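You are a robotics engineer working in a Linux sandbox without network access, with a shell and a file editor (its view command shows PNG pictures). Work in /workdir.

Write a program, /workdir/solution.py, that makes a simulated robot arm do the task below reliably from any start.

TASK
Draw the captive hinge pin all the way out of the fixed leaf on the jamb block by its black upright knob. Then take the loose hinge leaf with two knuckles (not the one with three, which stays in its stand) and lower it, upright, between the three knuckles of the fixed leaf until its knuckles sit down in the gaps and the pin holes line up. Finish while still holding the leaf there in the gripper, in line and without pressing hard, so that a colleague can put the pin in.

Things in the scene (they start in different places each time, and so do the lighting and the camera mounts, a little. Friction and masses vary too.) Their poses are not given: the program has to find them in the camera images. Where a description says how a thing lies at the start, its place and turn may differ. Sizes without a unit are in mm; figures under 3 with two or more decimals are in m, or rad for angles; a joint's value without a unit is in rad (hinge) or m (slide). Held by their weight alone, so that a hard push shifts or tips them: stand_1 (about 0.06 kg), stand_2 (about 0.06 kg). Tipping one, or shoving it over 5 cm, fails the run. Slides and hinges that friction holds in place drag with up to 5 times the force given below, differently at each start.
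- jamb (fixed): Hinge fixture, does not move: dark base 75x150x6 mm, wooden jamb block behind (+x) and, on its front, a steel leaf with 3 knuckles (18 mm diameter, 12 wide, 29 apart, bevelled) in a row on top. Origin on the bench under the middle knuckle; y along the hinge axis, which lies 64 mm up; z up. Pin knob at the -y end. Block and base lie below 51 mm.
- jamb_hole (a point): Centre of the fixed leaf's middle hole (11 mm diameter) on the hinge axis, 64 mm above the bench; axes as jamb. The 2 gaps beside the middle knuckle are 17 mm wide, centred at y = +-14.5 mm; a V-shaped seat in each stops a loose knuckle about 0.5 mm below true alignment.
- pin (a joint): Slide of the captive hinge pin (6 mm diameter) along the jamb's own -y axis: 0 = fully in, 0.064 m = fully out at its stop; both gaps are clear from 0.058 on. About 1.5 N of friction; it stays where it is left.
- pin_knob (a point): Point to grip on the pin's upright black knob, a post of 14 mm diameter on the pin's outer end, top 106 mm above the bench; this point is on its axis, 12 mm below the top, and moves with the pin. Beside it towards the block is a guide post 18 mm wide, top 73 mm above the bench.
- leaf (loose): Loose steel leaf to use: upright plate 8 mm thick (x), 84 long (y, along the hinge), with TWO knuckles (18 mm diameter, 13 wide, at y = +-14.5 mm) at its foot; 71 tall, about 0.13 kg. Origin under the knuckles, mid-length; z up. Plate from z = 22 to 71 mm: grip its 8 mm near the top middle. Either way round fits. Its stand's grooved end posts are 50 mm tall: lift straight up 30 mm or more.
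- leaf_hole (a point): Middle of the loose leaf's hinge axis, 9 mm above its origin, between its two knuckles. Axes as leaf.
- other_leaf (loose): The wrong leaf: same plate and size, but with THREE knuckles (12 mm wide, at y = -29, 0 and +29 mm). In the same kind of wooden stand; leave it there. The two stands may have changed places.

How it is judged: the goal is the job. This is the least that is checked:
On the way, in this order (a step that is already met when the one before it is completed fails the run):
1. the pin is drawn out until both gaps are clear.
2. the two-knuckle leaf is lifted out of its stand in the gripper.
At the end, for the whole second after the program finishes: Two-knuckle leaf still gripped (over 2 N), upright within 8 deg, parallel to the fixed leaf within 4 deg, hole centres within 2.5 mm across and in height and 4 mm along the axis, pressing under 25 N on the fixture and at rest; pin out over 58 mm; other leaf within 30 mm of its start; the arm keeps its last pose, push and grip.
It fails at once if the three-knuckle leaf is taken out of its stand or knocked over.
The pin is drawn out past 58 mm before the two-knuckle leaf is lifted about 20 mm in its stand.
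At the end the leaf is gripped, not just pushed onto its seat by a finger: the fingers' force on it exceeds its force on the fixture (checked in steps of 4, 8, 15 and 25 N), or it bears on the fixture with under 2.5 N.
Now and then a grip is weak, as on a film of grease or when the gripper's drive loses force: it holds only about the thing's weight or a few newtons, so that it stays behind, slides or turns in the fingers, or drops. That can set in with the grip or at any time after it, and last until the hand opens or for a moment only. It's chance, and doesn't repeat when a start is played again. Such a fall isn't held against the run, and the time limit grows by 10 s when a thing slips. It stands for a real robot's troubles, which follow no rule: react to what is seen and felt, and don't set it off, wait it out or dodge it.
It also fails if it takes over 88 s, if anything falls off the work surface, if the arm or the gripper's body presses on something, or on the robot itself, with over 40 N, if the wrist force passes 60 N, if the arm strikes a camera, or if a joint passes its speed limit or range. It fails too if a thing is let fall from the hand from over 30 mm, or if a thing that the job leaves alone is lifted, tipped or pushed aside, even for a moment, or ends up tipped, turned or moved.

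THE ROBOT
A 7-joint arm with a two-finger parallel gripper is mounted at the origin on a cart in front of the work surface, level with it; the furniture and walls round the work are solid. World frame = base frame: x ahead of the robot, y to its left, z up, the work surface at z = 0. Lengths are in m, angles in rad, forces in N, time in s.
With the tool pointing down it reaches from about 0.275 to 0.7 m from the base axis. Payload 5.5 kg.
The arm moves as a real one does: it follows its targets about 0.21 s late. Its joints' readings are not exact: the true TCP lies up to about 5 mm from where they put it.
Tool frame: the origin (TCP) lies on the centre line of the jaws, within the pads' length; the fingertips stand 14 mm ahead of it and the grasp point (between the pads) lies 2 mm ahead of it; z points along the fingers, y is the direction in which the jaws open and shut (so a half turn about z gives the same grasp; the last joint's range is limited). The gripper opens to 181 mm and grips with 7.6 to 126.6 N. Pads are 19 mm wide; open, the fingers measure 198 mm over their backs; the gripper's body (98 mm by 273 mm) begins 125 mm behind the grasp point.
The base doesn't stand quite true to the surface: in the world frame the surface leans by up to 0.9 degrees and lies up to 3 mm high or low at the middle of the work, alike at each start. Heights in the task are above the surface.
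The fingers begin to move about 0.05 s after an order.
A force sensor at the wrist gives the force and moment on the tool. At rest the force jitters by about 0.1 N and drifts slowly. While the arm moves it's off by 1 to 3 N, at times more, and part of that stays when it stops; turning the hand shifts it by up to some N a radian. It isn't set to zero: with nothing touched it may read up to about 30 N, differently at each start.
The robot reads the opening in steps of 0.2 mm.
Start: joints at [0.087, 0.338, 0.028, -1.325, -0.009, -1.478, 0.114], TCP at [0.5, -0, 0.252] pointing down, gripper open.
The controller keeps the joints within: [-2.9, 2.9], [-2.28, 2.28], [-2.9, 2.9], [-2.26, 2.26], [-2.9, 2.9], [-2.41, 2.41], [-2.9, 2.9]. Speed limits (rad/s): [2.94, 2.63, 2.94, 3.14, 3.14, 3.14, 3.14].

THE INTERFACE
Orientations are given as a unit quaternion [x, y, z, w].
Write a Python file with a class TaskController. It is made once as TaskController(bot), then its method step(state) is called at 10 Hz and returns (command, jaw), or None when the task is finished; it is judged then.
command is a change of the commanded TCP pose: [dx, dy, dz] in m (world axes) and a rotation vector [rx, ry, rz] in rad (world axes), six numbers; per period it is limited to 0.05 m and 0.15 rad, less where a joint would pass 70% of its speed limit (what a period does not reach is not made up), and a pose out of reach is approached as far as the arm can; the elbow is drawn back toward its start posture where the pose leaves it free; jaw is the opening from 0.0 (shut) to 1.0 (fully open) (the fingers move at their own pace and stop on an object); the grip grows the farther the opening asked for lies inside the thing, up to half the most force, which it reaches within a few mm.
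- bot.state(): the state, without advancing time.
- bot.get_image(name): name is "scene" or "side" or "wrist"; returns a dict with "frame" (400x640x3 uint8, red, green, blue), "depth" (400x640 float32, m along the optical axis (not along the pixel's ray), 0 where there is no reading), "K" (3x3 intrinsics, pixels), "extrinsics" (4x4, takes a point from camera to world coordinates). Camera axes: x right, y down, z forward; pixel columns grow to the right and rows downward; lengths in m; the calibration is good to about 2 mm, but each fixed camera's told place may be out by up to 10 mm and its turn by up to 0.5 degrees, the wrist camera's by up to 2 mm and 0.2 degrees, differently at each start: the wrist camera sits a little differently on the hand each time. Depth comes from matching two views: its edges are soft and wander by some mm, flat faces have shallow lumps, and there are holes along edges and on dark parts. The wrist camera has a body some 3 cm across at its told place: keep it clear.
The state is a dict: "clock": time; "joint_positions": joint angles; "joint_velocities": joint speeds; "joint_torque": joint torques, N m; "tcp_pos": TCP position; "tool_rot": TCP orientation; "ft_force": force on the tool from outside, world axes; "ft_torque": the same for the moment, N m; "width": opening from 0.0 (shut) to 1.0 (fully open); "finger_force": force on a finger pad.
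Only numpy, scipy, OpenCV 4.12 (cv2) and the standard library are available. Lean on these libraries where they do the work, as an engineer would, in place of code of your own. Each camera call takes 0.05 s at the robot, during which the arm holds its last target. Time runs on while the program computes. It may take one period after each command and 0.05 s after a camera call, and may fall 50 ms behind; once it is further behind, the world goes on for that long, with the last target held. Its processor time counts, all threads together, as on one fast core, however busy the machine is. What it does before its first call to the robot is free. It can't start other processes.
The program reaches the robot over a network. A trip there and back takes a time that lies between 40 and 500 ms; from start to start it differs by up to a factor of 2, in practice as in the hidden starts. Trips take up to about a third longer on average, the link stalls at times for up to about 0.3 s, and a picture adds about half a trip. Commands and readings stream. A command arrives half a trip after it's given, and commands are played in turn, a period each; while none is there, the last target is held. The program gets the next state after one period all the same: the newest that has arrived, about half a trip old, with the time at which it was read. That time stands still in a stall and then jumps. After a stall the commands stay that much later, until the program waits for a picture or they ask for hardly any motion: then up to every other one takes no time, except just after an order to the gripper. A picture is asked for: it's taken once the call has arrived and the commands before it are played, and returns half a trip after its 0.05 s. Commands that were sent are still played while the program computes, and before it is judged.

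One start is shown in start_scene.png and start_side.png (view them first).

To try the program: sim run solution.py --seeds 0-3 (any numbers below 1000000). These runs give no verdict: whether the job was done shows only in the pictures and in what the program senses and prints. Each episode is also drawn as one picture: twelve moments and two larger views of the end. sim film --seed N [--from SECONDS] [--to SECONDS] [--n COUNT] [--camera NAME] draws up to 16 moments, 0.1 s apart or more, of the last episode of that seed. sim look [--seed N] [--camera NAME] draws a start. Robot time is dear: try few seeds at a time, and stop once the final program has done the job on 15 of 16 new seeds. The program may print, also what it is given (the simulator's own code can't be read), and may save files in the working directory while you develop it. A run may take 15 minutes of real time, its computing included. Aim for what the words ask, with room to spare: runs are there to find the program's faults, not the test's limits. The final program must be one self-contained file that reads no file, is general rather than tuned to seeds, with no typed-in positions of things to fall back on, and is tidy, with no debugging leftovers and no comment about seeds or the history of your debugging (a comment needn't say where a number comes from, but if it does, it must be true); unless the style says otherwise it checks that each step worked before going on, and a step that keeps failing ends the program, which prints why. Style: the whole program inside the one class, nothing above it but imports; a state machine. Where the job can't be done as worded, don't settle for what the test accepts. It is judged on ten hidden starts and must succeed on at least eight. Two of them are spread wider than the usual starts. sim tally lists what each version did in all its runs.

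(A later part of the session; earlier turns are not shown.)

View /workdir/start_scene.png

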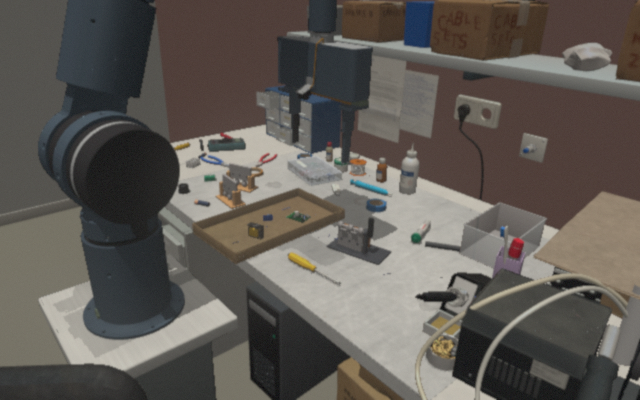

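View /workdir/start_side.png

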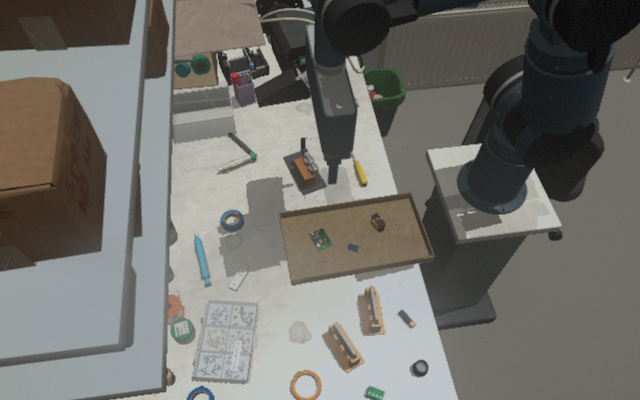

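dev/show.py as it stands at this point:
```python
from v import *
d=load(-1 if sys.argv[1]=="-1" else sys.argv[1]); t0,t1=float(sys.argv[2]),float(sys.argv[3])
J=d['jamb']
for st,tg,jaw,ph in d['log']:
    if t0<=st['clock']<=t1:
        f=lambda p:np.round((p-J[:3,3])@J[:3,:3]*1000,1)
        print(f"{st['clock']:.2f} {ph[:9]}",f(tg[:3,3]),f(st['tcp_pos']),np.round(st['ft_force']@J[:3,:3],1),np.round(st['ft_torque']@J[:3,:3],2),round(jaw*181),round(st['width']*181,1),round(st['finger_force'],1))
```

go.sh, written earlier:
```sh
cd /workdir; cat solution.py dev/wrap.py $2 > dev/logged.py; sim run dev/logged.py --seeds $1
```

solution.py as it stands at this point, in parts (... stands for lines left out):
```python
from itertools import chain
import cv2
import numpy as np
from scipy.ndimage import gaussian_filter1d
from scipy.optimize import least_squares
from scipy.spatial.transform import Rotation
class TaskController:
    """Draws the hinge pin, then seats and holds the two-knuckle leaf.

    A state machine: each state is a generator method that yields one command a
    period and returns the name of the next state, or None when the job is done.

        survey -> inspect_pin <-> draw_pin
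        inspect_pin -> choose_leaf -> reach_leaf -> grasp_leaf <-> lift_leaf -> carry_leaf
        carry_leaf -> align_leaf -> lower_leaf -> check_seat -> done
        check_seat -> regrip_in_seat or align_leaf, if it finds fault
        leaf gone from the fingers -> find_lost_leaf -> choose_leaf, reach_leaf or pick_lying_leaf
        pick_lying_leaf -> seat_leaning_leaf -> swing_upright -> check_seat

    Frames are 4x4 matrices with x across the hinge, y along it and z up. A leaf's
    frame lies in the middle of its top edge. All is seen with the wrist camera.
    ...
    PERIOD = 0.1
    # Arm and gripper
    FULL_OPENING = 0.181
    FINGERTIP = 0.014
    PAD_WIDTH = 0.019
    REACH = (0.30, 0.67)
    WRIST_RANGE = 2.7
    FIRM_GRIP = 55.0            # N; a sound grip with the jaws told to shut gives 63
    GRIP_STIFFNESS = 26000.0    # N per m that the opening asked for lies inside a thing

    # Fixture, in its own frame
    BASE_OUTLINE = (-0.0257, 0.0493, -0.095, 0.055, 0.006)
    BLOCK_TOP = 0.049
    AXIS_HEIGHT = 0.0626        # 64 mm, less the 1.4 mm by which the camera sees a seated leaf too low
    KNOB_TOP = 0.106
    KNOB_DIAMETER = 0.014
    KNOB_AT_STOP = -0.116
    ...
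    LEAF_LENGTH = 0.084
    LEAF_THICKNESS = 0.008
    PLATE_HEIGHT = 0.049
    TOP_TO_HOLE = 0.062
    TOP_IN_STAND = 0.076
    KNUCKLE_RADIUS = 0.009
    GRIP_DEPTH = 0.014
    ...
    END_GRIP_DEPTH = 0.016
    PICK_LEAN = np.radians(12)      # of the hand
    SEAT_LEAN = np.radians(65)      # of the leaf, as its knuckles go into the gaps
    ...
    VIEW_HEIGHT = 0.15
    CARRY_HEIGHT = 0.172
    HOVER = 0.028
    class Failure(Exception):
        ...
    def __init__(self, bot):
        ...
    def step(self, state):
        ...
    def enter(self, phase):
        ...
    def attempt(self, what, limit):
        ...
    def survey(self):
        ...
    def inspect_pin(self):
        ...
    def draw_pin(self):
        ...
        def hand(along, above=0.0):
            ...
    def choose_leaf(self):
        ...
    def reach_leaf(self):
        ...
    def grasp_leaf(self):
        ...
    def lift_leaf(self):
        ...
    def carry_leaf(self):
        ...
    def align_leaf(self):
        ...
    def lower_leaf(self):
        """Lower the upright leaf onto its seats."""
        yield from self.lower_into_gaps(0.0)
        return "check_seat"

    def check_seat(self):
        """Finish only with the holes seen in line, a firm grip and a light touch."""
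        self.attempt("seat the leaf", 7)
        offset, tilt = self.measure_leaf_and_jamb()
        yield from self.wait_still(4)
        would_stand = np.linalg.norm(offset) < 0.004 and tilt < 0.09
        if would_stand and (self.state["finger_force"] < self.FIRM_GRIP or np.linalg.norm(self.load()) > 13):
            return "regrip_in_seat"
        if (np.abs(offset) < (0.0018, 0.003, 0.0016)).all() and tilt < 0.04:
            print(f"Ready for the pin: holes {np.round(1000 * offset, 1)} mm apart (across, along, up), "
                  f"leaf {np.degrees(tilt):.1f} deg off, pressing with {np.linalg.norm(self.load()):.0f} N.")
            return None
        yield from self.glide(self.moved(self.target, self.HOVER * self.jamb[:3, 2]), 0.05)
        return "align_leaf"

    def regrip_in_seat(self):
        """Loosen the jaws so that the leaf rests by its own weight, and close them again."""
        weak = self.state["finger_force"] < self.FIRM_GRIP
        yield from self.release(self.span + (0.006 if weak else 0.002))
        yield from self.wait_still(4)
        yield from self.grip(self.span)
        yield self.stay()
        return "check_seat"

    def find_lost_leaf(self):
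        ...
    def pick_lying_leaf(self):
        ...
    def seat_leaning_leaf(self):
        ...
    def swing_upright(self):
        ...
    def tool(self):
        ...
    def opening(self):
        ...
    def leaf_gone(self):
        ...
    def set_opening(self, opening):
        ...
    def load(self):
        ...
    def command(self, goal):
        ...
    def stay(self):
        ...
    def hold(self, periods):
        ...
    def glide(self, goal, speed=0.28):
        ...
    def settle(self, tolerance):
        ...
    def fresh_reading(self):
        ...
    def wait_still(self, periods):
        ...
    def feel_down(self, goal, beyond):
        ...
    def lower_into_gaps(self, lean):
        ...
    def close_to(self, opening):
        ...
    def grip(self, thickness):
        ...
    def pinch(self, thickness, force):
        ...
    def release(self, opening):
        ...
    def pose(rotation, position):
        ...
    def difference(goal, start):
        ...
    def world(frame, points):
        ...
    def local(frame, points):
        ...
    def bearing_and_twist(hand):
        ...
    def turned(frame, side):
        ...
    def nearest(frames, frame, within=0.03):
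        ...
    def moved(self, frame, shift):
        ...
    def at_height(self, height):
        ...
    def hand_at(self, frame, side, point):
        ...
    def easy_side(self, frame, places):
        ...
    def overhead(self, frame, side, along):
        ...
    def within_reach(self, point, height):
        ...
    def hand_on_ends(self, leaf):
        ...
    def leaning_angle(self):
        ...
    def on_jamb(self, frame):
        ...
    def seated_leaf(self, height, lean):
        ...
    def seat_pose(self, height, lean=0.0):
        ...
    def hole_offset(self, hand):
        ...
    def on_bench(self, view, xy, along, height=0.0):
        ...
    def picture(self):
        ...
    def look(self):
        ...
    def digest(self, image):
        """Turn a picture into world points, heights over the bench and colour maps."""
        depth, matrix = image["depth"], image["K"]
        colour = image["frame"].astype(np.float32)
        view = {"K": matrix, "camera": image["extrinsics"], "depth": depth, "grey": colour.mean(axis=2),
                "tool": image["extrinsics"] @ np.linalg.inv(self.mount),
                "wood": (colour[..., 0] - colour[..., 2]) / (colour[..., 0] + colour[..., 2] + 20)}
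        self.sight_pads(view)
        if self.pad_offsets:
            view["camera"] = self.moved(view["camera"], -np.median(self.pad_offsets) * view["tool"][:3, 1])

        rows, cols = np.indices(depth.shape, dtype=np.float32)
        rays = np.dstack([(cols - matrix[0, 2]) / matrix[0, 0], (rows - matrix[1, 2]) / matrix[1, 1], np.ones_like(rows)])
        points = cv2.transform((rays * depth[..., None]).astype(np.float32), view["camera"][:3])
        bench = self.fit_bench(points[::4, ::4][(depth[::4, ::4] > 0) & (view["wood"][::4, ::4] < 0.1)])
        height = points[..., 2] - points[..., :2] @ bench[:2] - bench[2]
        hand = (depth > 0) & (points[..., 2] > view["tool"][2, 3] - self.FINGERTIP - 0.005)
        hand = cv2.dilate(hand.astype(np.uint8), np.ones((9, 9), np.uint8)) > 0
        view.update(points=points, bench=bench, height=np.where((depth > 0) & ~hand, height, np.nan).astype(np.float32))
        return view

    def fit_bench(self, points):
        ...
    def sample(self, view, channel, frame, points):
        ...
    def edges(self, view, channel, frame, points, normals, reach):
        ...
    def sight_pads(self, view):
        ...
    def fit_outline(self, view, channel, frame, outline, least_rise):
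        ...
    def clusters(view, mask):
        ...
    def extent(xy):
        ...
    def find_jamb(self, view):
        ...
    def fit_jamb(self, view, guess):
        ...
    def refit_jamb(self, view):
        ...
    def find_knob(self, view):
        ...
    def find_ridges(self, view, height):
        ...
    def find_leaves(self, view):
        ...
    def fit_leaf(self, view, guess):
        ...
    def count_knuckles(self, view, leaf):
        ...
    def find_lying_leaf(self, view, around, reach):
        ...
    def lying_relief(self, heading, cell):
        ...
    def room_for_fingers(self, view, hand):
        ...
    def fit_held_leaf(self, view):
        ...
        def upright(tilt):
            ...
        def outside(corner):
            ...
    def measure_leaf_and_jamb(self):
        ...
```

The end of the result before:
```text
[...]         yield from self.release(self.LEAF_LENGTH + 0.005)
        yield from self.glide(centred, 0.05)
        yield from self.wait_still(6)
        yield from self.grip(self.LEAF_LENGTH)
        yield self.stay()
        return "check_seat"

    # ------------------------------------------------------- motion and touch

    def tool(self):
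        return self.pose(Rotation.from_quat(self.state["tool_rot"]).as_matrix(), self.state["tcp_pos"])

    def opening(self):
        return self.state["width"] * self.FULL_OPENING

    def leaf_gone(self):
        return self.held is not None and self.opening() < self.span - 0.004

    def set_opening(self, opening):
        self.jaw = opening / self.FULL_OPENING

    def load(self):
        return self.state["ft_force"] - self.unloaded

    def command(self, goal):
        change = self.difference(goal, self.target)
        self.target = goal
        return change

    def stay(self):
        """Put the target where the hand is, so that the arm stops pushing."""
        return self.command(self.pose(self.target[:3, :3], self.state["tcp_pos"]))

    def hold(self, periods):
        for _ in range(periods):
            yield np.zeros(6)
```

```bash
cd /workdir; python3 - <<'E'
s=open('solution.py').read()
a='''        rays = np.dstack([(cols - matrix[0, 2]) / matrix[0, 0], (rows - matrix[1, 2]) / matrix[1, 1], np.ones_like(rows)])
'''
assert a in s
s=s.replace(a,'''        rays = np.dstack([(cols - matrix[0, 2]) / matrix[0, 0], (rows - matrix[1, 2]) / matrix[1, 1],
                          np.ones_like(rows)])
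''')
open('solution.py','w').write(s)
E
sim run solution.py --seeds 100-107
```

```text
seed 100: ran (46.54 s)
  peaks (forces smoothed over 0.04 s; joint_speed as a share of its limit): {'wrist_N': 22.67, 'joint_speed': 0.42}
  printed:
    Ready for the pin: holes [ 0.6 -0.5 -0.7] mm apart (across, along, up), leaf 0.3 deg off, pressing with 10 N.
seed 101: ran (38.63 s)
  peaks (forces smoothed over 0.04 s; joint_speed as a share of its limit): {'wrist_N': 15.09, 'joint_speed': 0.47}
  printed:
    Ready for the pin: holes [ 0.2  0.3 -0.5] mm apart (across, along, up), leaf 0.7 deg off, pressing with 9 N.
seed 102: ran (51.95 s)
  peaks (forces smoothed over 0.04 s; joint_speed as a share of its limit): {'wrist_N': 25.32, 'joint_speed': 0.52}
  printed:
    Ready for the pin: holes [0.6 0.3 0.2] mm apart (across, along, up), leaf 0.1 deg off, pressing with 5 N.
seed 103: ran (48.32 s)
  peaks (forces smoothed over 0.04 s; joint_speed as a share of its limit): {'wrist_N': 25.14, 'joint_speed': 0.53}
  printed:
    Ready for the pin: holes [ 0.  -1.1  0.7] mm apart (across, along, up), leaf 0.8 deg off, pressing with 5 N.
seed 104: ran (40.29 s)
  peaks (forces smoothed over 0.04 s; joint_speed as a share of its limit): {'wrist_N': 14.67, 'joint_speed': 0.51}
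  printed:
    Ready for the pin: holes [-0.   1.2  0.2] mm apart (across, along, up), leaf 0.2 deg off, pressing with 0 N.
seed 105: ran (40.19 s)
  peaks (forces smoothed over 0.04 s; joint_speed as a share of its limit): {'wrist_N': 17.63, 'joint_speed': 0.48}
  printed:
    Ready for the pin: holes [ 0.4 -0.4  0.5] mm apart (across, along, up), leaf 0.9 deg off, pressing with 7 N.
seed 106: ran (39.3 s)
  peaks (forces smoothed over 0.04 s; joint_speed as a share of its limit): {'wrist_N': 20.88, 'joint_speed': 0.49}
  printed:
    Ready for the pin: holes [ 0.1 -0.5 -0.6] mm apart (across, along, up), leaf 0.1 deg off, pressing with 13 N.
seed 107: ran (40.95 s, 0.05 s of it while the program computed)
  peaks (forces smoothed over 0.04 s; joint_speed as a share of its limit): {'wrist_N': 18.91, 'joint_speed': 0.5}
  printed:
    Ready for the pin: holes [-0.1 -0.6  0.3] mm apart (across, along, up), leaf 0.4 deg off, pressing with 4 N.
seed 100 drawn, picture: /workdir/pics/film_36_100.png
seed 101 drawn, picture: /workdir/pics/film_36_101.png
seed 102 drawn, picture: /workdir/pics/film_36_102.png
seed 103 drawn, picture: /workdir/pics/film_36_103.png
seed 104 drawn, picture: /workdir/pics/film_36_104.png
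seed 105 drawn, picture: /workdir/pics/film_36_105.png
seed 106 drawn, picture: /workdir/pics/film_36_106.png
seed 107 drawn, picture: /workdir/pics/film_36_107.png
8 run
```

```bash
cd /workdir; sim run solution.py --seeds 108-115; python3 - <<'E'
import cv2,glob,numpy as np
for n,r in enumerate((range(100,108),range(108,116))):
    t=[]
    for k in r:
        im=cv2.imread(glob.glob(f'/workdir/pics/film_*_{k}.png')[0])[675:]
        a=cv2.resize(im[100:330,190:400],(411,450));b=im[:,680:1130].copy();cv2.putText(a,str(k),(5,25),0,.8,(0,0,255),2);t.append(np.hstack([a,b]))
    cv2.imwrite(f'/workdir/m{n}.png',np.vstack([np.hstack(t[i:i+2]) for i in range(0,8,2)]))
E
```

View /workdir/m0.png

View /workdir/m1.png

```text
seed 108: ran (42.51 s)
  peaks (forces smoothed over 0.04 s; joint_speed as a share of its limit): {'wrist_N': 20.63, 'joint_speed': 0.47}
  printed:
    Ready for the pin: holes [ 0.4 -0.7 -0.5] mm apart (across, along, up), leaf 0.0 deg off, pressing with 5 N.
seed 109: ran (44.0 s, 0.11 s of it while the program computed)
  peaks (forces smoothed over 0.04 s; joint_speed as a share of its limit): {'wrist_N': 21.81, 'joint_speed': 0.51}
  printed:
    Ready for the pin: holes [0.4 0.4 0.2] mm apart (across, along, up), leaf 0.4 deg off, pressing with 11 N.
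seed 110: ran (42.82 s, 0.05 s of it while the program computed)
  peaks (forces smoothed over 0.04 s; joint_speed as a share of its limit): {'wrist_N': 24.09, 'joint_speed': 0.5}
  printed:
    Ready for the pin: holes [ 0.7 -0.4  0.3] mm apart (across, along, up), leaf 0.2 deg off, pressing with 1 N.
seed 111: ran (39.3 s)
  peaks (forces smoothed over 0.04 s; joint_speed as a share of its limit): {'wrist_N': 25.26, 'joint_speed': 0.49}
  printed:
    Ready for the pin: holes [ 0.2 -0.4 -0.5] mm apart (across, along, up), leaf 0.2 deg off, pressing with 12 N.
seed 112: ran (41.91 s)
  peaks (forces smoothed over 0.04 s; joint_speed as a share of its limit): {'wrist_N': 23.78, 'joint_speed': 0.53}
  printed:
    Ready for the pin: holes [ 0.1 -0.1 -0.2] mm apart (across, along, up), leaf 0.4 deg off, pressing with 9 N.
seed 113: ran (35.96 s)
  peaks (forces smoothed over 0.04 s; joint_speed as a share of its limit): {'wrist_N': 24.56, 'joint_speed': 0.5}
  printed:
    Ready for the pin: holes [ 0.2 -0.2  0.5] mm apart (across, along, up), leaf 0.2 deg off, pressing with 11 N.
seed 114: ran (43.24 s, 0.05 s of it while the program computed)
  peaks (forces smoothed over 0.04 s; joint_speed as a share of its limit): {'wrist_N': 54.68, 'joint_speed': 0.49}
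  printed:
    Ready for the pin: holes [ 0.6 -1.1  1.6] mm apart (across, along, up), leaf 0.5 deg off, pressing with 1 N.
seed 115: ran (42.26 s, 0.05 s of it while the program computed)
  peaks (forces smoothed over 0.04 s; joint_speed as a share of its limit): {'wrist_N': 23.67, 'joint_speed': 0.5}
  printed:
    Ready for the pin: holes [ 0.2 -0.7 -0.4] mm apart (across, along, up), leaf 0.1 deg off, pressing with 11 N.
seed 108 drawn, picture: /workdir/pics/film_44_108.png
seed 109 drawn, picture: /workdir/pics/film_44_109.png
seed 110 drawn, picture: /workdir/pics/film_44_110.png
seed 111 drawn, picture: /workdir/pics/film_44_111.png
seed 112 drawn, picture: /workdir/pics/film_44_112.png
seed 113 drawn, picture: /workdir/pics/film_44_113.png
seed 114 drawn, picture: /workdir/pics/film_44_114.png
seed 115 drawn, picture: /workdir/pics/film_44_115.png
8 run
```

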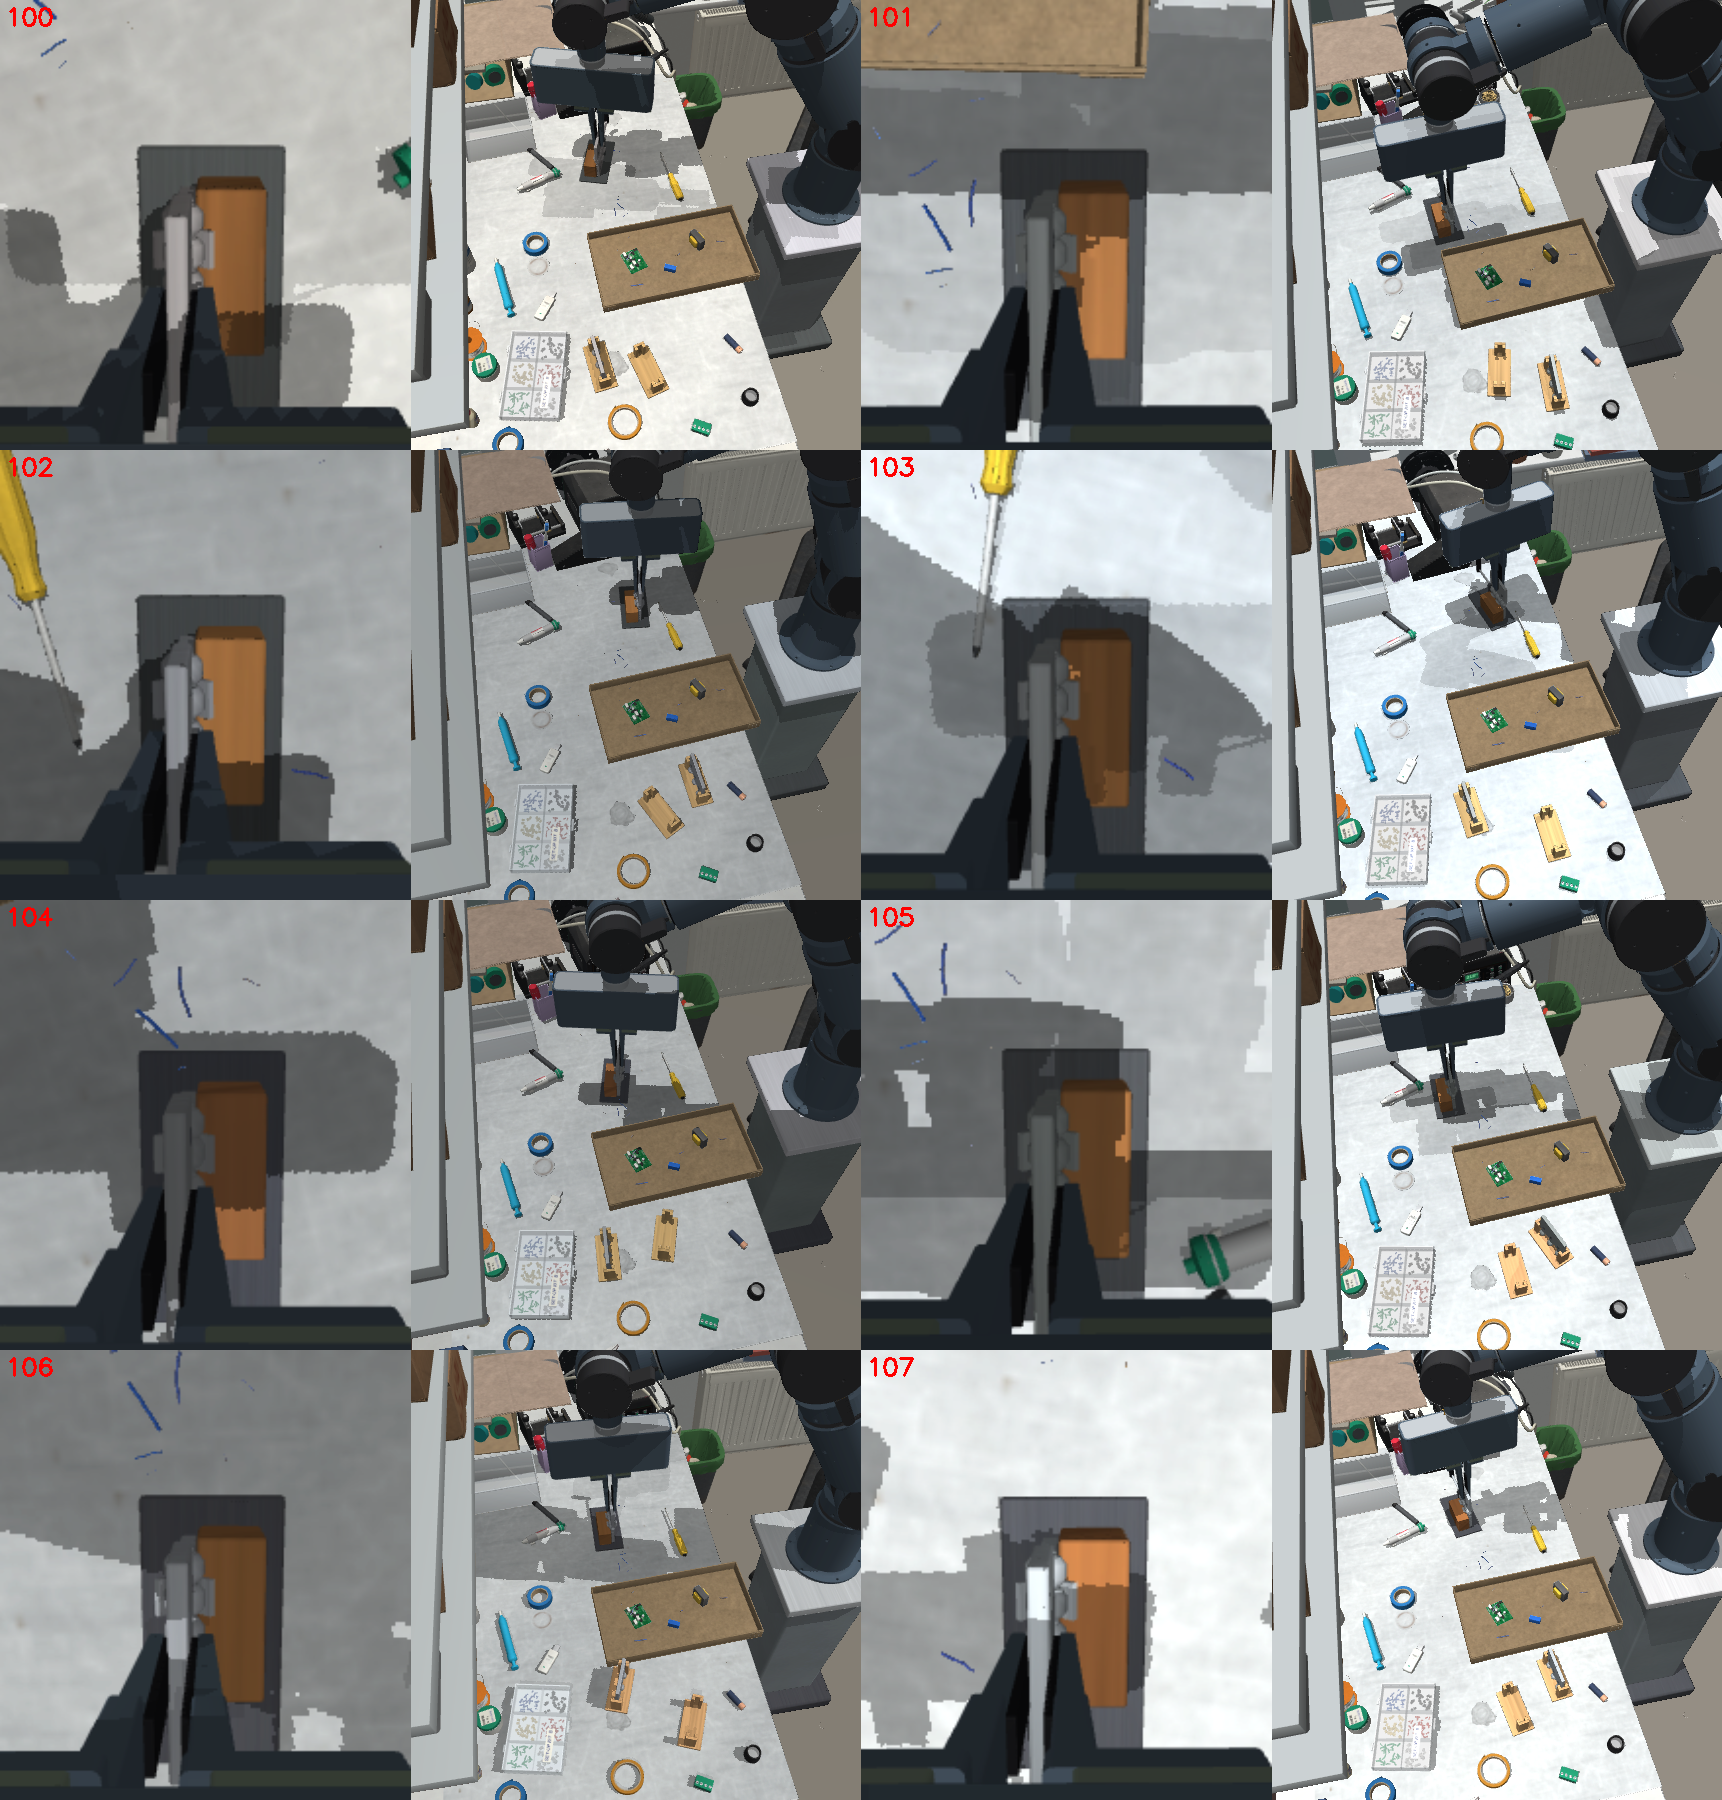

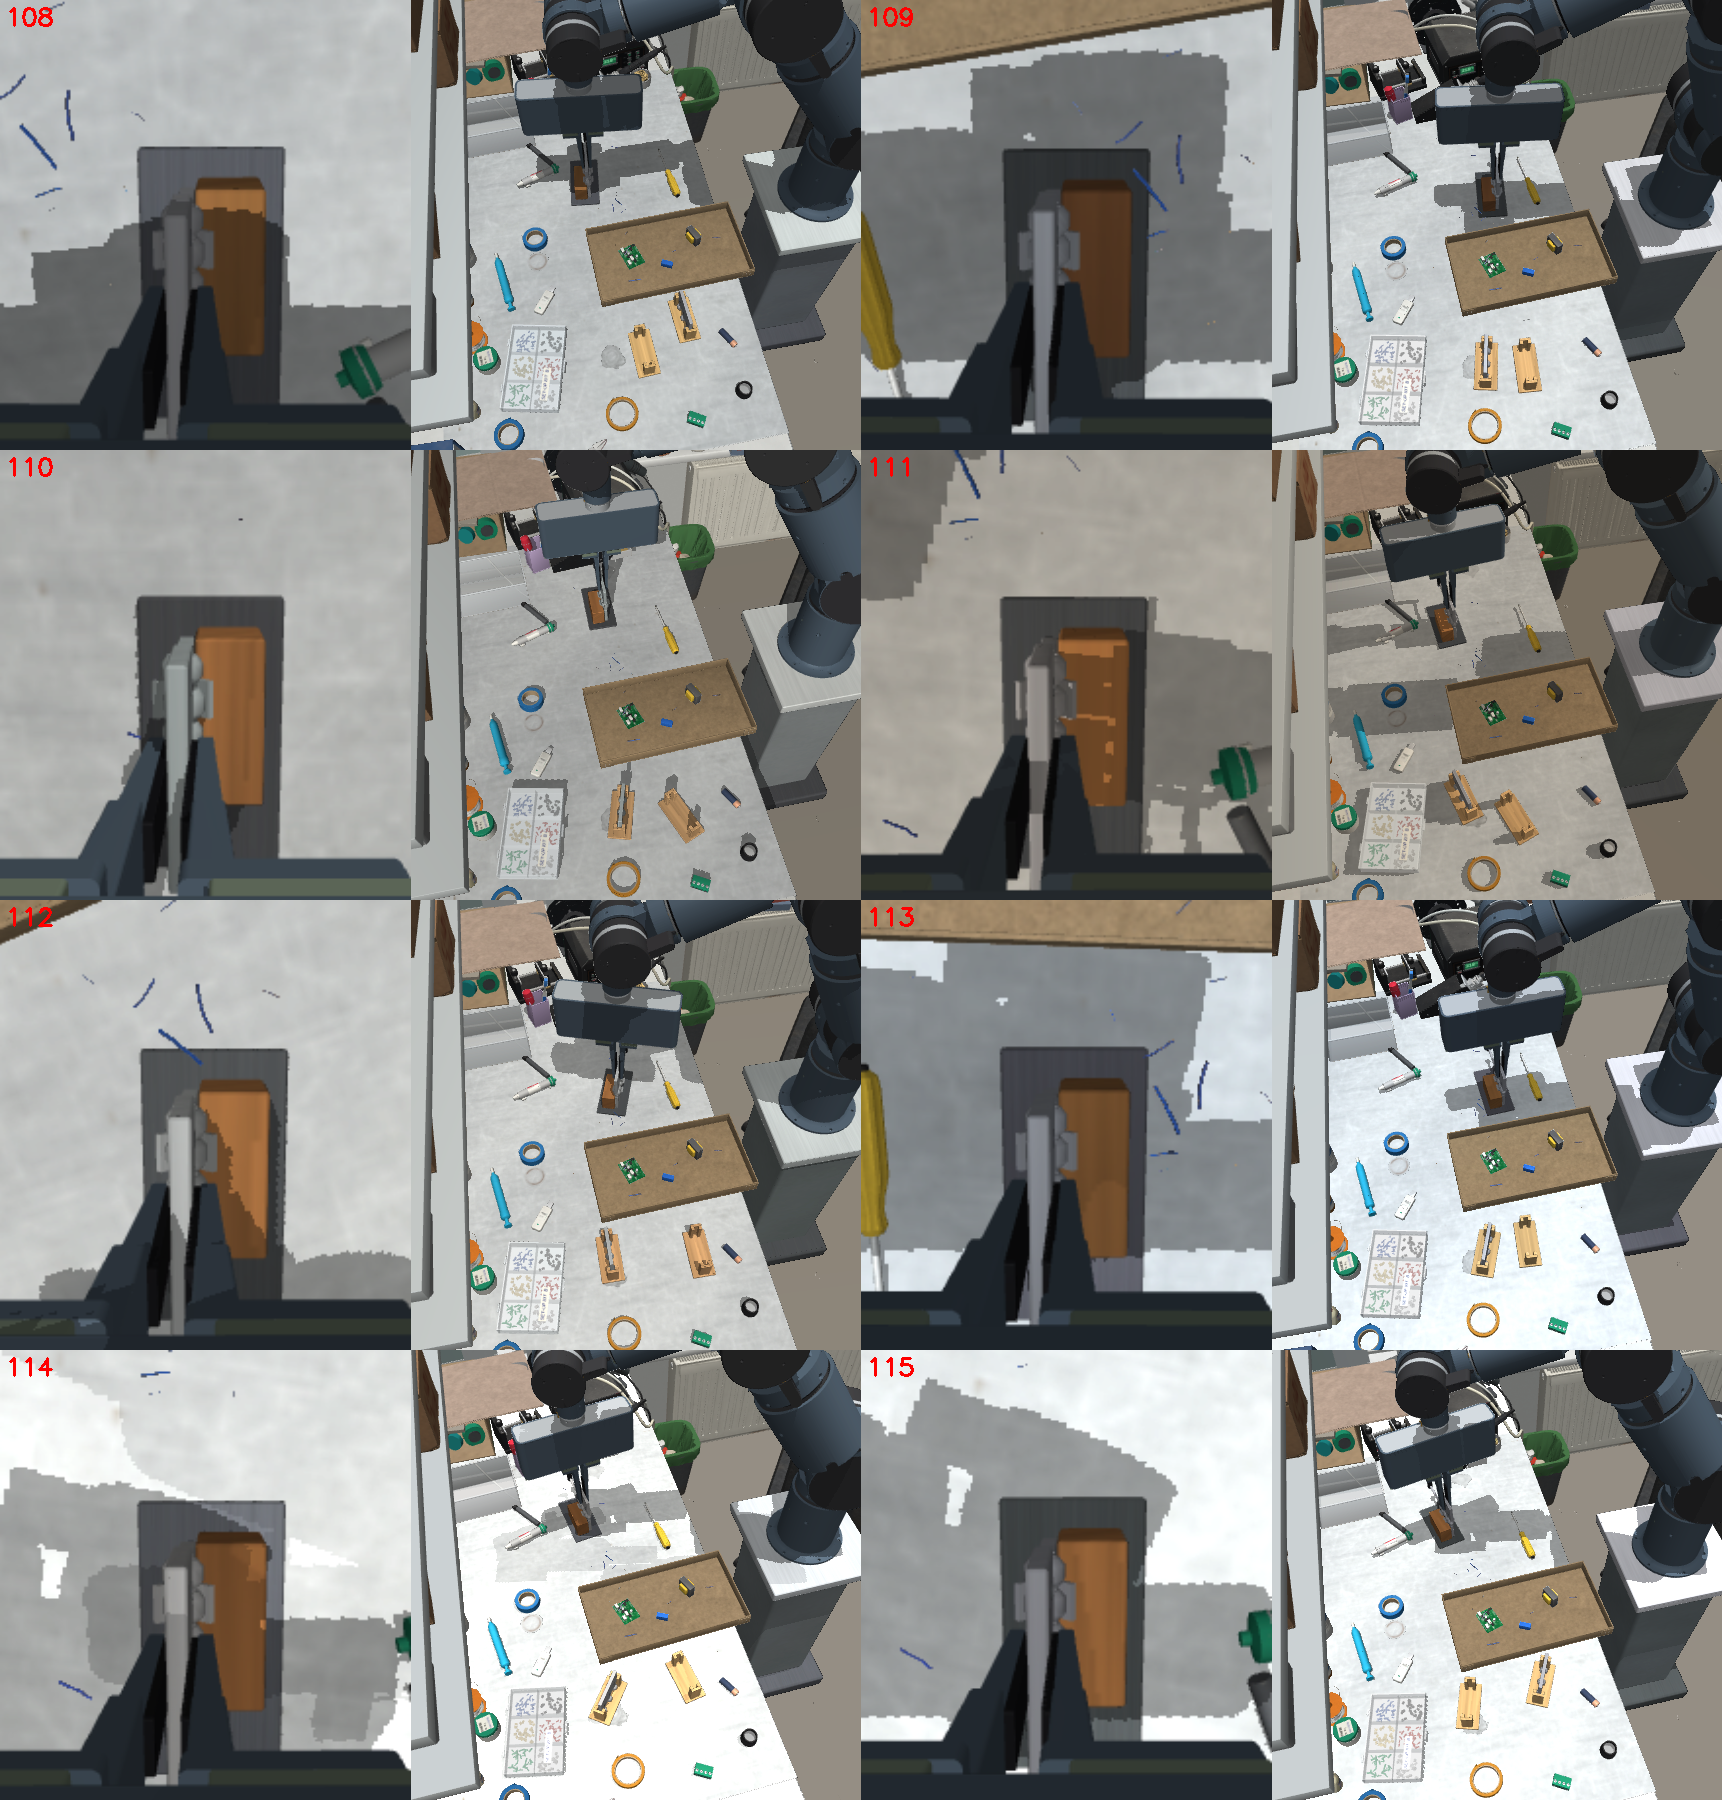

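```bash
cd /workdir; cp solution.py dev/v16.py; sh dev/go.sh 114; python3 dev/show.py -1 0 99 > log.txt; grep -E "lower|check|regrip" log.txt | tail -n +20 | awk 'NR%2'; grep draw log.txt | awk 'NR%4==0'
```

```text
seed 114: ran (42.06 s)
  peaks (forces smoothed over 0.04 s; joint_speed as a share of its limit): {'wrist_N': 26.93, 'joint_speed': 0.49}
  printed:
    /workdir/data/r_1799216355_1734.pkl
    0.9 inspect_pin
    4.5 draw_pin knob -63.6 pads [1.  0.9]
    12.8 inspect_pin
    14.5 choose_leaf knob -115.8 pads [1.  0.9 1. ]
    18.8 reach_leaf knuckles 2
    20.5 grasp_leaf
    22.5 lift_leaf
    24.9 carry_leaf
    28.9 align_leaf off [-0.8 -0.4 61.4] tilt 0.7 held [  0.8   0.  -14. ] 0.6
    30.8 lower_leaf off [ 0.5  2.3 26.5] tilt 0.7 held [  0.6   0.  -13.9] 0.3
    36.1 check_seat
    37.2 regrip_in_seat off [ 0.3 -0.3  0.2] tilt 0.5 held [  0.1   0.  -13.8] -0.2
    39.2 check_seat
    Ready for the pin: holes [ 1.  -1.2  1.4] mm apart (across, along, up), leaf 0.5 deg off, pressing with 0 N.
    end off [ 1.  -1.2  1.4] tilt 0.5 held [  0.5   0.  -14.4] 0.8 load [-0.1 -0.   0.3] grip 63
seed 114 drawn, picture: /workdir/pics/film_45_114.png
1 run
32.74 lower_lea [  0.   -0.5 117.6] [  0.9   0.6 123.6] [-1.4  4.4  0.6] [-0.18 -0.02 -0.06] 0 7.7 63.3
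32.94 lower_lea [  0.   -0.5 116. ] [  0.7   0.1 122. ] [-1.4  4.1  0.5] [-0.18 -0.02 -0.08] 0 7.7 63.3
33.14 lower_lea [  0.   -0.5 114.5] [  0.4  -0.5 120.3] [-1.6  4.3  1. ] [-0.18 -0.02 -0.07] 0 7.7 63.3
33.34 lower_lea [  0.   -0.5 113.4] [  0.3  -0.6 118.7] [-1.7  4.3  0.9] [-0.18 -0.01 -0.09] 0 7.7 63.3
33.54 lower_lea [  0.   -0.5 112.6] [  0.3  -0.6 117.1] [-1.9  4.5  1.1] [-0.18 -0.03 -0.09] 0 7.7 63.3
33.74 lower_lea [  0.   -0.5 112. ] [  0.3  -0.6 115.6] [-1.7  4.2  0.6] [-0.16 -0.02 -0.08] 0 7.7 63.3
33.94 lower_lea [  0.   -0.5 111.6] [  0.3  -0.6 114.3] [-1.5  4.4  0.7] [-0.18 -0.02 -0.07] 0 7.7 63.3
34.13 lower_lea [  0.   -0.5 111.3] [  0.3  -0.6 113.4] [-1.4  4.1  0.7] [-0.17 -0.02 -0.06] 0 7.7 63.3
34.33 lower_lea [  0.   -0.5 111.1] [  0.3  -0.6 112.8] [-1.4  4.1  0.5] [-0.17 -0.01 -0.07] 0 7.7 63.3
34.53 lower_lea [  0.   -0.5 110.9] [  0.3  -0.6 112.3] [-1.4  3.9  0.7] [-0.17 -0.   -0.07] 0 7.7 63.3
34.73 lower_lea [  0.   -0.5 110.7] [  0.3  -0.6 111.9] [-1.4  4.2  0.7] [-0.16 -0.01 -0.07] 0 7.7 63.3
34.94 lower_lea [  0.   -0.5 110.5] [  0.2  -0.6 111.7] [-2.   4.4  1.1] [-0.16  0.12 -0.08] 0 7.7 63.3
35.14 lower_lea [  0.   -0.5 110.3] [  0.1  -0.7 111.4] [-2.8  4.4  2.4] [-0.16  0.36 -0.09] 0 7.7 63.3
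35.34 lower_lea [  0.1  -0.7 111.3] [  0.1  -0.7 111.3] [-3.8  4.6  5.3] [-0.1   0.71 -0.09] 0 7.7 63.3
35.54 lower_lea [  0.1  -0.7 111.3] [  0.1  -0.7 111.2] [-4.9  5.2 10.2] [ 0.1   1.   -0.07] 0 7.7 63.3
35.73 lower_lea [  0.1  -0.7 111.3] [  0.1  -0.8 111.1] [-5.2  5.9 15.3] [ 0.34  1.2  -0.07] 0 7.7 63.3
35.94 lower_lea [  0.1  -0.7 111.3] [  0.2  -0.8 111.1] [-6.2  7.  18.7] [ 0.62  1.47 -0.07] 0 7.7 63.3
36.14 check_sea [  0.2  -0.8 111. ] [  0.2  -0.8 111. ] [-7.2  7.8 20.9] [ 0.84  1.79 -0.09] 0 7.7 63.3
36.97 check_sea [  0.2  -0.8 111. ] [  0.3  -0.9 111. ] [-9.1  9.3 24.8] [ 1.3   2.44 -0.07] 0 7.7 63.4
37.17 regrip_in [  0.2  -0.8 111. ] [  0.3  -0.9 111. ] [-9.1  9.  25. ] [ 1.29  2.44 -0.07] 10 7.7 63.4
37.36 regrip_in [  0.2  -0.8 111. ] [  0.3  -0.9 111. ] [-9.2  9.1 25.5] [ 1.28  2.49 -0.07] 10 7.7 63.4
37.57 regrip_in [  0.2  -0.8 111. ] [  0.3  -0.9 111. ] [-9.7  9.1 27.4] [ 1.25  2.67 -0.06] 10 7.7 63.4
37.77 regrip_in [  0.2  -0.8 111. ] [  0.7  -0.6 110.8] [-1.6  4.7  1.9] [-0.17 -0.03 -0.08] 10 10.0 0.0
37.97 regrip_in [  0.2  -0.8 111. ] [  0.5  -1.  110.8] [-1.8  3.9  2.1] [-0.19 -0.02 -0.08] 10 10.0 0.0
38.17 regrip_in [  0.2  -0.8 111. ] [  0.6  -1.  110.8] [-1.4  4.2  2.1] [-0.16 -0.02 -0.08] 9 10.0 0.0
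38.37 regrip_in [  0.2  -0.8 111. ] [  0.6  -0.9 110.8] [-1.6  4.1  1.7] [-0.17 -0.03 -0.07] 7 10.0 0.0
38.56 regrip_in [  0.2  -0.8 111. ] [  0.7  -0.9 110.8] [-1.7  4.3  1.8] [-0.17 -0.03 -0.07] 0 10.0 0.0
38.77 regrip_in [  0.2  -0.8 111. ] [  0.7  -0.9 110.8] [-2.8  4.3  2. ] [-0.15  0.36 -0.08] 0 8.2 3.1
38.96 regrip_in [  0.2  -0.8 111. ] [  0.4  -1.4 110.8] [-5.6  5.3  4.8] [ 0.19  1.26 -0.06] 0 7.7 63.1
39.16 check_sea [  0.4  -1.4 110.8] [  0.3  -1.4 110.8] [-4.1  4.6  3.7] [-0.05  0.72 -0.07] 0 7.7 63.2
39.98 check_sea [  0.4  -1.4 110.8] [  0.3  -1.5 111.6] [-1.5  4.3  0.3] [-0.17 -0.03 -0.08] 0 7.7 63.2
40.17 check_sea [  0.4  -1.4 110.8] [  0.6  -1.1 111.6] [-1.7  4.5  0.6] [-0.17 -0.04 -0.08] 0 7.7 63.2
40.38 check_sea [  0.4  -1.4 110.8] [  0.7  -1.  111.5] [-1.6  4.2  0.6] [-0.18 -0.03 -0.07] 0 7.7 63.2
4.78 draw_pin [ -2.8 -90.1 142.5] [  -5.  -129.9  153.6] [-1.6  4.3  2. ] [-0.16 -0.02 -0.06] 40 109.9 0.0
5.17 draw_pin [ -1.1 -64.4 134. ] [  -3.6 -122.8  149.5] [-1.1  3.   1.9] [-0.27 -0.06 -0.07] 40 59.5 0.0
5.58 draw_pin [ -1.1 -64.4 108.3] [ -1.3 -76.5 139.3] [-1.8  5.7  2.1] [-0.09 -0.04 -0.08] 40 40.1 0.0
5.97 draw_pin [ -1.1 -64.4  95.7] [  0.  -65.9 130.4] [-1.6  3.9  2.8] [-0.14 -0.01 -0.07] 40 40.1 0.0
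6.38 draw_pin [ -1.1 -64.4  95.7] [ -1.2 -64.5 102. ] [-1.9  4.4  1.3] [-0.16 -0.01 -0.07] 40 40.1 0.0
6.78 draw_pin [ -1.1 -64.4  95.7] [ -0.9 -64.5  96.5] [-1.6  4.1  1.8] [-0.17 -0.02 -0.08] 22 40.1 0.0
7.17 draw_pin [ -1.1 -64.4  95.7] [ -2.2 -63.8  95.2] [-1.5  4.2  2. ] [-0.16 -0.03 -0.07] 16 40.1 0.0
7.58 draw_pin [ -1.1 -64.4  95.7] [ -1.7 -64.1  95.4] [-1.5  3.8  2. ] [-0.18 -0.04 -0.07] 14 17.3 0.0
7.97 draw_pin [ -1.1 -64.4  95.7] [ -0.8 -64.5  96. ] [-1.9  4.3  0.7] [-0.17  0.03 -0.07] 14 13.7 10.0
8.38 draw_pin [ -1.1 -65.8  95.7] [ -0.8 -64.5  96. ] [-4.1  5.9  1.4] [ 0.3   0.65 -0.07] 14 13.7 11.3
8.78 draw_pin [ -1.2 -75.   95.7] [ -0.7 -64.6  96. ] [-6.2  7.6  1.3] [ 0.78  1.29 -0.08] 14 13.7 11.3
9.18 draw_pin [ -1.2 -89.5  95.7] [ -0.6 -65.5  95.9] [-15.2  11.4   7.9] [ 1.87  3.82 -0.13] 14 13.7 11.4
9.57 draw_pin [  -1.2 -104.9   95.7] [ -0.7 -75.1  95.9] [-15.1  12.    7.7] [ 1.88  3.71 -0.11] 14 13.7 11.4
9.97 draw_pin [  -1.2 -117.3   95.8] [ -0.9 -91.   96. ] [-10.1  12.3   4.6] [ 1.86  2.45 -0.06] 14 13.7 11.3
10.38 draw_pin [  -1.3 -122.3   95.8] [  -1.1 -105.9   96. ] [-11.   11.5   4.1] [ 1.86  2.64 -0.07] 14 13.7 11.3
10.78 draw_pin [  -1.3 -122.3   95.8] [  -1.2 -116.6   95.9] [-12.2  11.5   5.6] [ 1.85  2.79 -0.07] 14 13.7 11.3
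11.18 draw_pin [  -1.3 -122.3   95.8] [  -1.2 -118.8   95.9] [-12.4  16.8   7.7] [ 3.21  2.99 -0.08] 14 13.7 11.3
11.57 draw_pin [  -1.3 -122.3   95.8] [  -1.2 -118.8   95.9] [-12.3  17.3   8. ] [ 3.35  3.07 -0.1 ] 40 13.7 11.3
11.97 draw_pin [  -1.3 -122.3   95.8] [  -0.7 -119.2   96.1] [-1.   4.5  1.9] [-0.15 -0.07 -0.07] 40 19.8 0.0
12.38 draw_pin [  -1.3 -122.3  124.4] [  -1.  -122.1   96.5] [-1.7  4.6  1.9] [-0.17 -0.01 -0.07] 40 39.9 0.0
```

```bash
cd /workdir; python3 - <<'E'
s=open('solution.py').read()
def rep(a,b):
    global s
    assert s.count(a)==1,a
    s=s.replace(a,b)
rep('''        """Lower the upright leaf onto its seats."""
        yield from self.lower_into_gaps(0.0)
''','''        """Lower the upright leaf onto its seats, in a grip light enough to slide rather than press hard."""
        self.set_opening(self.span - self.LIGHT_GRIP / self.GRIP_STIFFNESS)
        yield from self.lower_into_gaps(0.0)
        if self.hole_offset(self.tool())[2] < 0.002:
            return "regrip_in_seat"
        yield from self.grip(self.span)
''')
rep("    GRIP_STIFFNESS =","    LIGHT_GRIP = 8.0            # N\n    GRIP_STIFFNESS =")
rep('weak = self.state["finger_force"] < self.FIRM_GRIP\n','weak = self.jaw == 0 and self.state["finger_force"] < self.FIRM_GRIP\n')
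rep("""(0.006 if weak else 0.002))
        yield from self.wait_still(4)""","""(0.006 if weak else 0.002))
        yield from self.wait_still(6)""")
rep("lower_leaf -> check_seat -> done","lower_leaf -> regrip_in_seat -> check_seat -> done")
rep("np.linalg.norm(self.load()) > 13","np.linalg.norm(self.load()) > 10")
open('solution.py','w').write(s)
E
sh dev/go.sh 113-114; for f in $(ls -t data/r_* | head -2); do python3 dev/show.py ${f: -8:4} 0 99 | grep -E "lower|check|regrip" | awk 'NR%3==0' | tail -n 22; echo; done
```

```text
seed 113: ran (37.86 s)
  peaks (forces smoothed over 0.04 s; joint_speed as a share of its limit): {'wrist_N': 24.56, 'joint_speed': 0.5}
  printed:
    /workdir/data/r_1799216453_b6a8.pkl
    0.8 inspect_pin
    4.5 draw_pin knob -55.9 pads [1.4 1.4]
    12.9 inspect_pin
    14.3 choose_leaf knob -115.4 pads [1.4 1.4 1.4]
    17.8 reach_leaf knuckles 2
    19.6 grasp_leaf
    21.3 lift_leaf
    23.6 carry_leaf
    26.8 align_leaf off [-1.4 -1.5 62.2] tilt 0.3 held [  1.3   0.  -14.3] -0.1
    28.5 lower_leaf off [ 0.3 -0.5 28. ] tilt 0.2 held [  0.9   0.  -14.3] 0.1
    33.5 regrip_in_seat
    35.4 check_seat
    Ready for the pin: holes [0.3 0.1 0.3] mm apart (across, along, up), leaf 0.3 deg off, pressing with 7 N.
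    end off [0.3 0.1 0.3] tilt 0.3 held [  1.4   0.  -14.3] 0.3 load [-4.6  1.1  5. ] grip 63
seed 114: ran (44.57 s)
  peaks (forces smoothed over 0.04 s; joint_speed as a share of its limit): {'wrist_N': 19.07, 'joint_speed': 0.49}
  printed:
    /workdir/data/r_1799216453_475f.pkl
    0.9 inspect_pin
    4.5 draw_pin knob -63.6 pads [1.  0.9]
    12.8 inspect_pin
    14.5 choose_leaf knob -115.8 pads [1.  0.9 1. ]
    18.8 reach_leaf knuckles 2
    20.5 grasp_leaf
    22.5 lift_leaf
    24.9 carry_leaf
    28.9 align_leaf off [-0.8 -0.4 61.4] tilt 0.7 held [  0.8   0.  -14. ] 0.6
    30.8 lower_leaf off [ 0.5  2.3 26.5] tilt 0.7 held [  0.6   0.  -13.9] 0.3
    36.0 regrip_in_seat
    38.2 check_seat
    39.3 regrip_in_seat off [ 0.8 -0.4  1.2] tilt 0.2 held [  0.9   0.  -14.2] 0.4
    41.9 check_seat
    Ready for the pin: holes [-0.  -0.5  0.3] mm apart (across, along, up), leaf 0.1 deg off, pressing with 9 N.
    end off [-0.  -0.5  0.3] tilt 0.1 held [  0.9   0.  -13.5] 0.4 load [ 1.7 -0.9  8.3] grip 63
seed 113 drawn, picture: /workdir/pics/film_47_113.png
seed 114 drawn, picture: /workdir/pics/film_47_114.png
2 run
35.24 lower_lea [  0.1  -0.6 111.4] [  0.1  -0.6 111.4] [-3.7  4.4  3.3] [-0.16  0.58 -0.08] 8 8.0 11.1
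35.54 lower_lea [  0.1  -0.6 111.4] [  0.1  -0.6 111.2] [-5.   5.1 10.3] [ 0.1   1.03 -0.07] 8 8.0 11.4
35.83 lower_lea [  0.1  -0.6 111.4] [  0.2  -0.7 111.1] [-5.6  6.3 15.4] [ 0.41  1.26 -0.07] 8 8.0 11.8
36.14 regrip_in [  0.2  -0.7 111.1] [  0.3  -0.7 111.1] [-6.3  7.1 17.9] [ 0.62  1.51 -0.09] 10 8.0 12.4
36.44 regrip_in [  0.2  -0.7 111.1] [  0.4  -0.8 111. ] [-6.9  7.5 19.5] [ 0.73  1.66 -0.06] 10 8.0 12.9
36.73 regrip_in [  0.2  -0.7 111.1] [  0.6  -0.6 110.9] [-1.5  4.3  2.1] [-0.19 -0.01 -0.08] 10 10.0 0.0
37.04 regrip_in [  0.2  -0.7 111.1] [  0.5  -0.9 110.9] [-1.7  4.3  2. ] [-0.18 -0.02 -0.07] 10 10.0 0.0
37.34 regrip_in [  0.2  -0.7 111.1] [  0.6  -0.8 110.9] [-1.6  4.1  1.9] [-0.16 -0.01 -0.08] 8 10.0 0.0
37.64 regrip_in [  0.2  -0.7 111.1] [  0.7  -0.7 110.8] [-1.7  4.4  2.1] [-0.18 -0.02 -0.07] 0 10.0 0.0
37.94 regrip_in [  0.2  -0.7 111.1] [  0.2  -1.1 110.9] [-3.2  4.5  2.7] [-0.06  0.49 -0.06] 0 7.8 35.2
38.24 check_sea [  0.2  -1.1 110.9] [  0.2  -1.2 110.9] [-3.   4.5  2.1] [-0.05  0.35 -0.07] 0 7.7 63.2
39.16 check_sea [  0.2  -1.1 110.9] [  0.6  -1.3 111.6] [-2.1  4.4  0.7] [-0.14  0.07 -0.07] 0 8.0 11.1
39.47 regrip_in [  0.2  -1.1 110.9] [  0.6  -1.3 111.6] [-2.1  4.3  0.6] [-0.17  0.03 -0.07] 14 7.7 63.3
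39.77 regrip_in [  0.2  -1.1 110.9] [  0.6  -1.3 111.6] [-1.6  4.2  1.8] [-0.17 -0.04 -0.07] 14 12.3 0.0
40.07 regrip_in [  0.2  -1.1 110.9] [  1.   -0.8 111.5] [-1.6  4.3  1.6] [-0.17 -0.04 -0.07] 14 14.1 0.0
40.37 regrip_in [  0.2  -1.1 110.9] [  0.8  -1.1 111.5] [-1.6  4.1  1.7] [-0.18 -0.01 -0.07] 14 14.1 0.0
40.67 regrip_in [  0.2  -1.1 110.9] [  0.6  -1.5 111.6] [-1.5  4.4  1.8] [-0.17 -0.02 -0.07] 12 14.1 0.0
40.97 regrip_in [  0.2  -1.1 110.9] [  0.7  -1.5 111.6] [-1.5  4.3  2. ] [-0.17 -0.03 -0.08] 8 14.1 0.0
41.27 regrip_in [  0.2  -1.1 110.9] [  0.7  -1.5 111.6] [-1.6  4.2  2. ] [-0.17 -0.03 -0.07] 0 10.9 0.0
41.56 regrip_in [  0.2  -1.1 110.9] [  0.2  -1.3 111.6] [-3.   4.5  2.5] [-0.25  0.48 -0.06] 0 7.8 34.7
41.87 check_sea [  0.2  -1.4 111.6] [  0.   -1.3 111.5] [-0.   3.4  8.7] [-0.46 -0.51 -0.07] 0 7.7 63.2
42.78 check_sea [  0.2  -1.4 111.6] [  0.   -1.3 111.5] [0.1 3.3 8.8] [-0.46 -0.5  -0.07] 0 7.7 63.2

29.32 lower_lea [  0.2  -0.8 126. ] [  1.1  -2.  134.3] [-8.4  0.7 -4.4] [0.02 0.21 0.01] 8 8.0 11.1
29.62 lower_lea [  0.2  -0.8 123.6] [  0.5  -2.  130. ] [-7.8  0.4 -4.8] [ 0.03  0.18 -0.01] 8 8.0 11.1
29.92 lower_lea [  0.2  -0.8 121.2] [  0.5  -1.1 127.1] [-8.2  0.1 -4.8] [0.   0.21 0.  ] 8 8.0 11.1
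30.22 lower_lea [  0.2  -0.8 118.8] [  0.5  -0.9 124.6] [-8.3  0.4 -4.8] [0.01 0.2  0.  ] 8 8.0 11.1
30.52 lower_lea [  0.2  -0.8 116.4] [  0.5  -0.7 122.2] [-8.1  0.5 -4.4] [0.01 0.2  0.01] 8 8.0 11.1
30.82 lower_lea [  0.2  -0.8 114.1] [  0.5  -0.6 119.8] [-8.4  0.5 -4.3] [0.01 0.21 0.01] 8 8.0 11.1
31.12 lower_lea [  0.2  -0.8 112.6] [  0.5  -0.6 117.3] [-8.1  0.4 -4.8] [ 0.    0.19 -0.  ] 8 8.0 11.1
31.42 lower_lea [  0.2  -0.8 111.6] [  0.5  -0.5 115. ] [-8.4  0.6 -4.6] [-0.01  0.19  0.01] 8 8.0 11.1
31.73 lower_lea [  0.2  -0.8 111.1] [  0.5  -0.4 113.3] [-8.1  0.3 -4.5] [ 0.    0.17 -0.01] 8 8.0 11.1
32.02 lower_lea [  0.2  -0.8 110.7] [  0.5  -0.4 112.2] [-8.1  0.3 -4.4] [0.  0.2 0. ] 8 8.0 11.1
32.33 lower_lea [  0.2  -0.8 110.4] [  0.4  -0.6 111.4] [-8.7  0.7 -4.3] [0.01 0.26 0.  ] 8 8.0 11.1
32.62 lower_lea [  0.2  -0.8 110.1] [  0.3  -0.8 111.1] [-9.6  0.4 -2.4] [ 0.05  0.65 -0.01] 8 8.0 11.1
32.92 lower_lea [  0.3  -0.8 111. ] [  0.2  -0.9 110.8] [-11.4   0.9   0.3] [ 0.08  1.22 -0.01] 8 8.0 11.1
33.23 lower_lea [  0.3  -0.8 111. ] [  0.2  -0.9 110.7] [-12.5   0.7   2.5] [ 0.1   1.62 -0.02] 8 8.0 11.2
33.52 regrip_in [  0.2  -0.9 110.7] [  0.2  -0.9 110.7] [-13.1   0.9   3.4] [ 0.18  1.77 -0.01] 10 8.0 11.3
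33.83 regrip_in [  0.2  -0.9 110.7] [  0.2  -1.  110.6] [-13.4   0.9   3.7] [ 0.2   1.84 -0.02] 10 8.0 11.5
34.12 regrip_in [  0.2  -0.9 110.7] [  0.4  -0.9 110.6] [-8.2  0.4 -2.9] [0.01 0.2  0.01] 10 10.0 0.0
34.42 regrip_in [  0.2  -0.9 110.7] [  0.3  -1.  110.6] [-8.2  0.5 -2.5] [ 0.01  0.19 -0.01] 10 10.0 0.0
34.73 regrip_in [  0.2  -0.9 110.7] [  0.3  -1.  110.6] [-8.   0.4 -3. ] [-0.03  0.22  0.  ] 7 10.0 0.0
35.02 regrip_in [  0.2  -0.9 110.7] [  0.5  -0.9 110.6] [-8.3  0.4 -2.8] [ 0.03  0.34 -0.  ] 0 8.2 1.4
35.33 regrip_in [  0.4  -1.  110.6] [  0.4  -1.  110.6] [-13.6   1.3  -0.1] [ 0.38  1.89 -0.  ] 0 7.7 63.2
36.08 check_sea [  0.4  -1.  110.6] [  0.3  -1.2 110.6] [-12.9   1.7   0.2] [0.45 1.69 0.  ] 0 7.7 63.2
```

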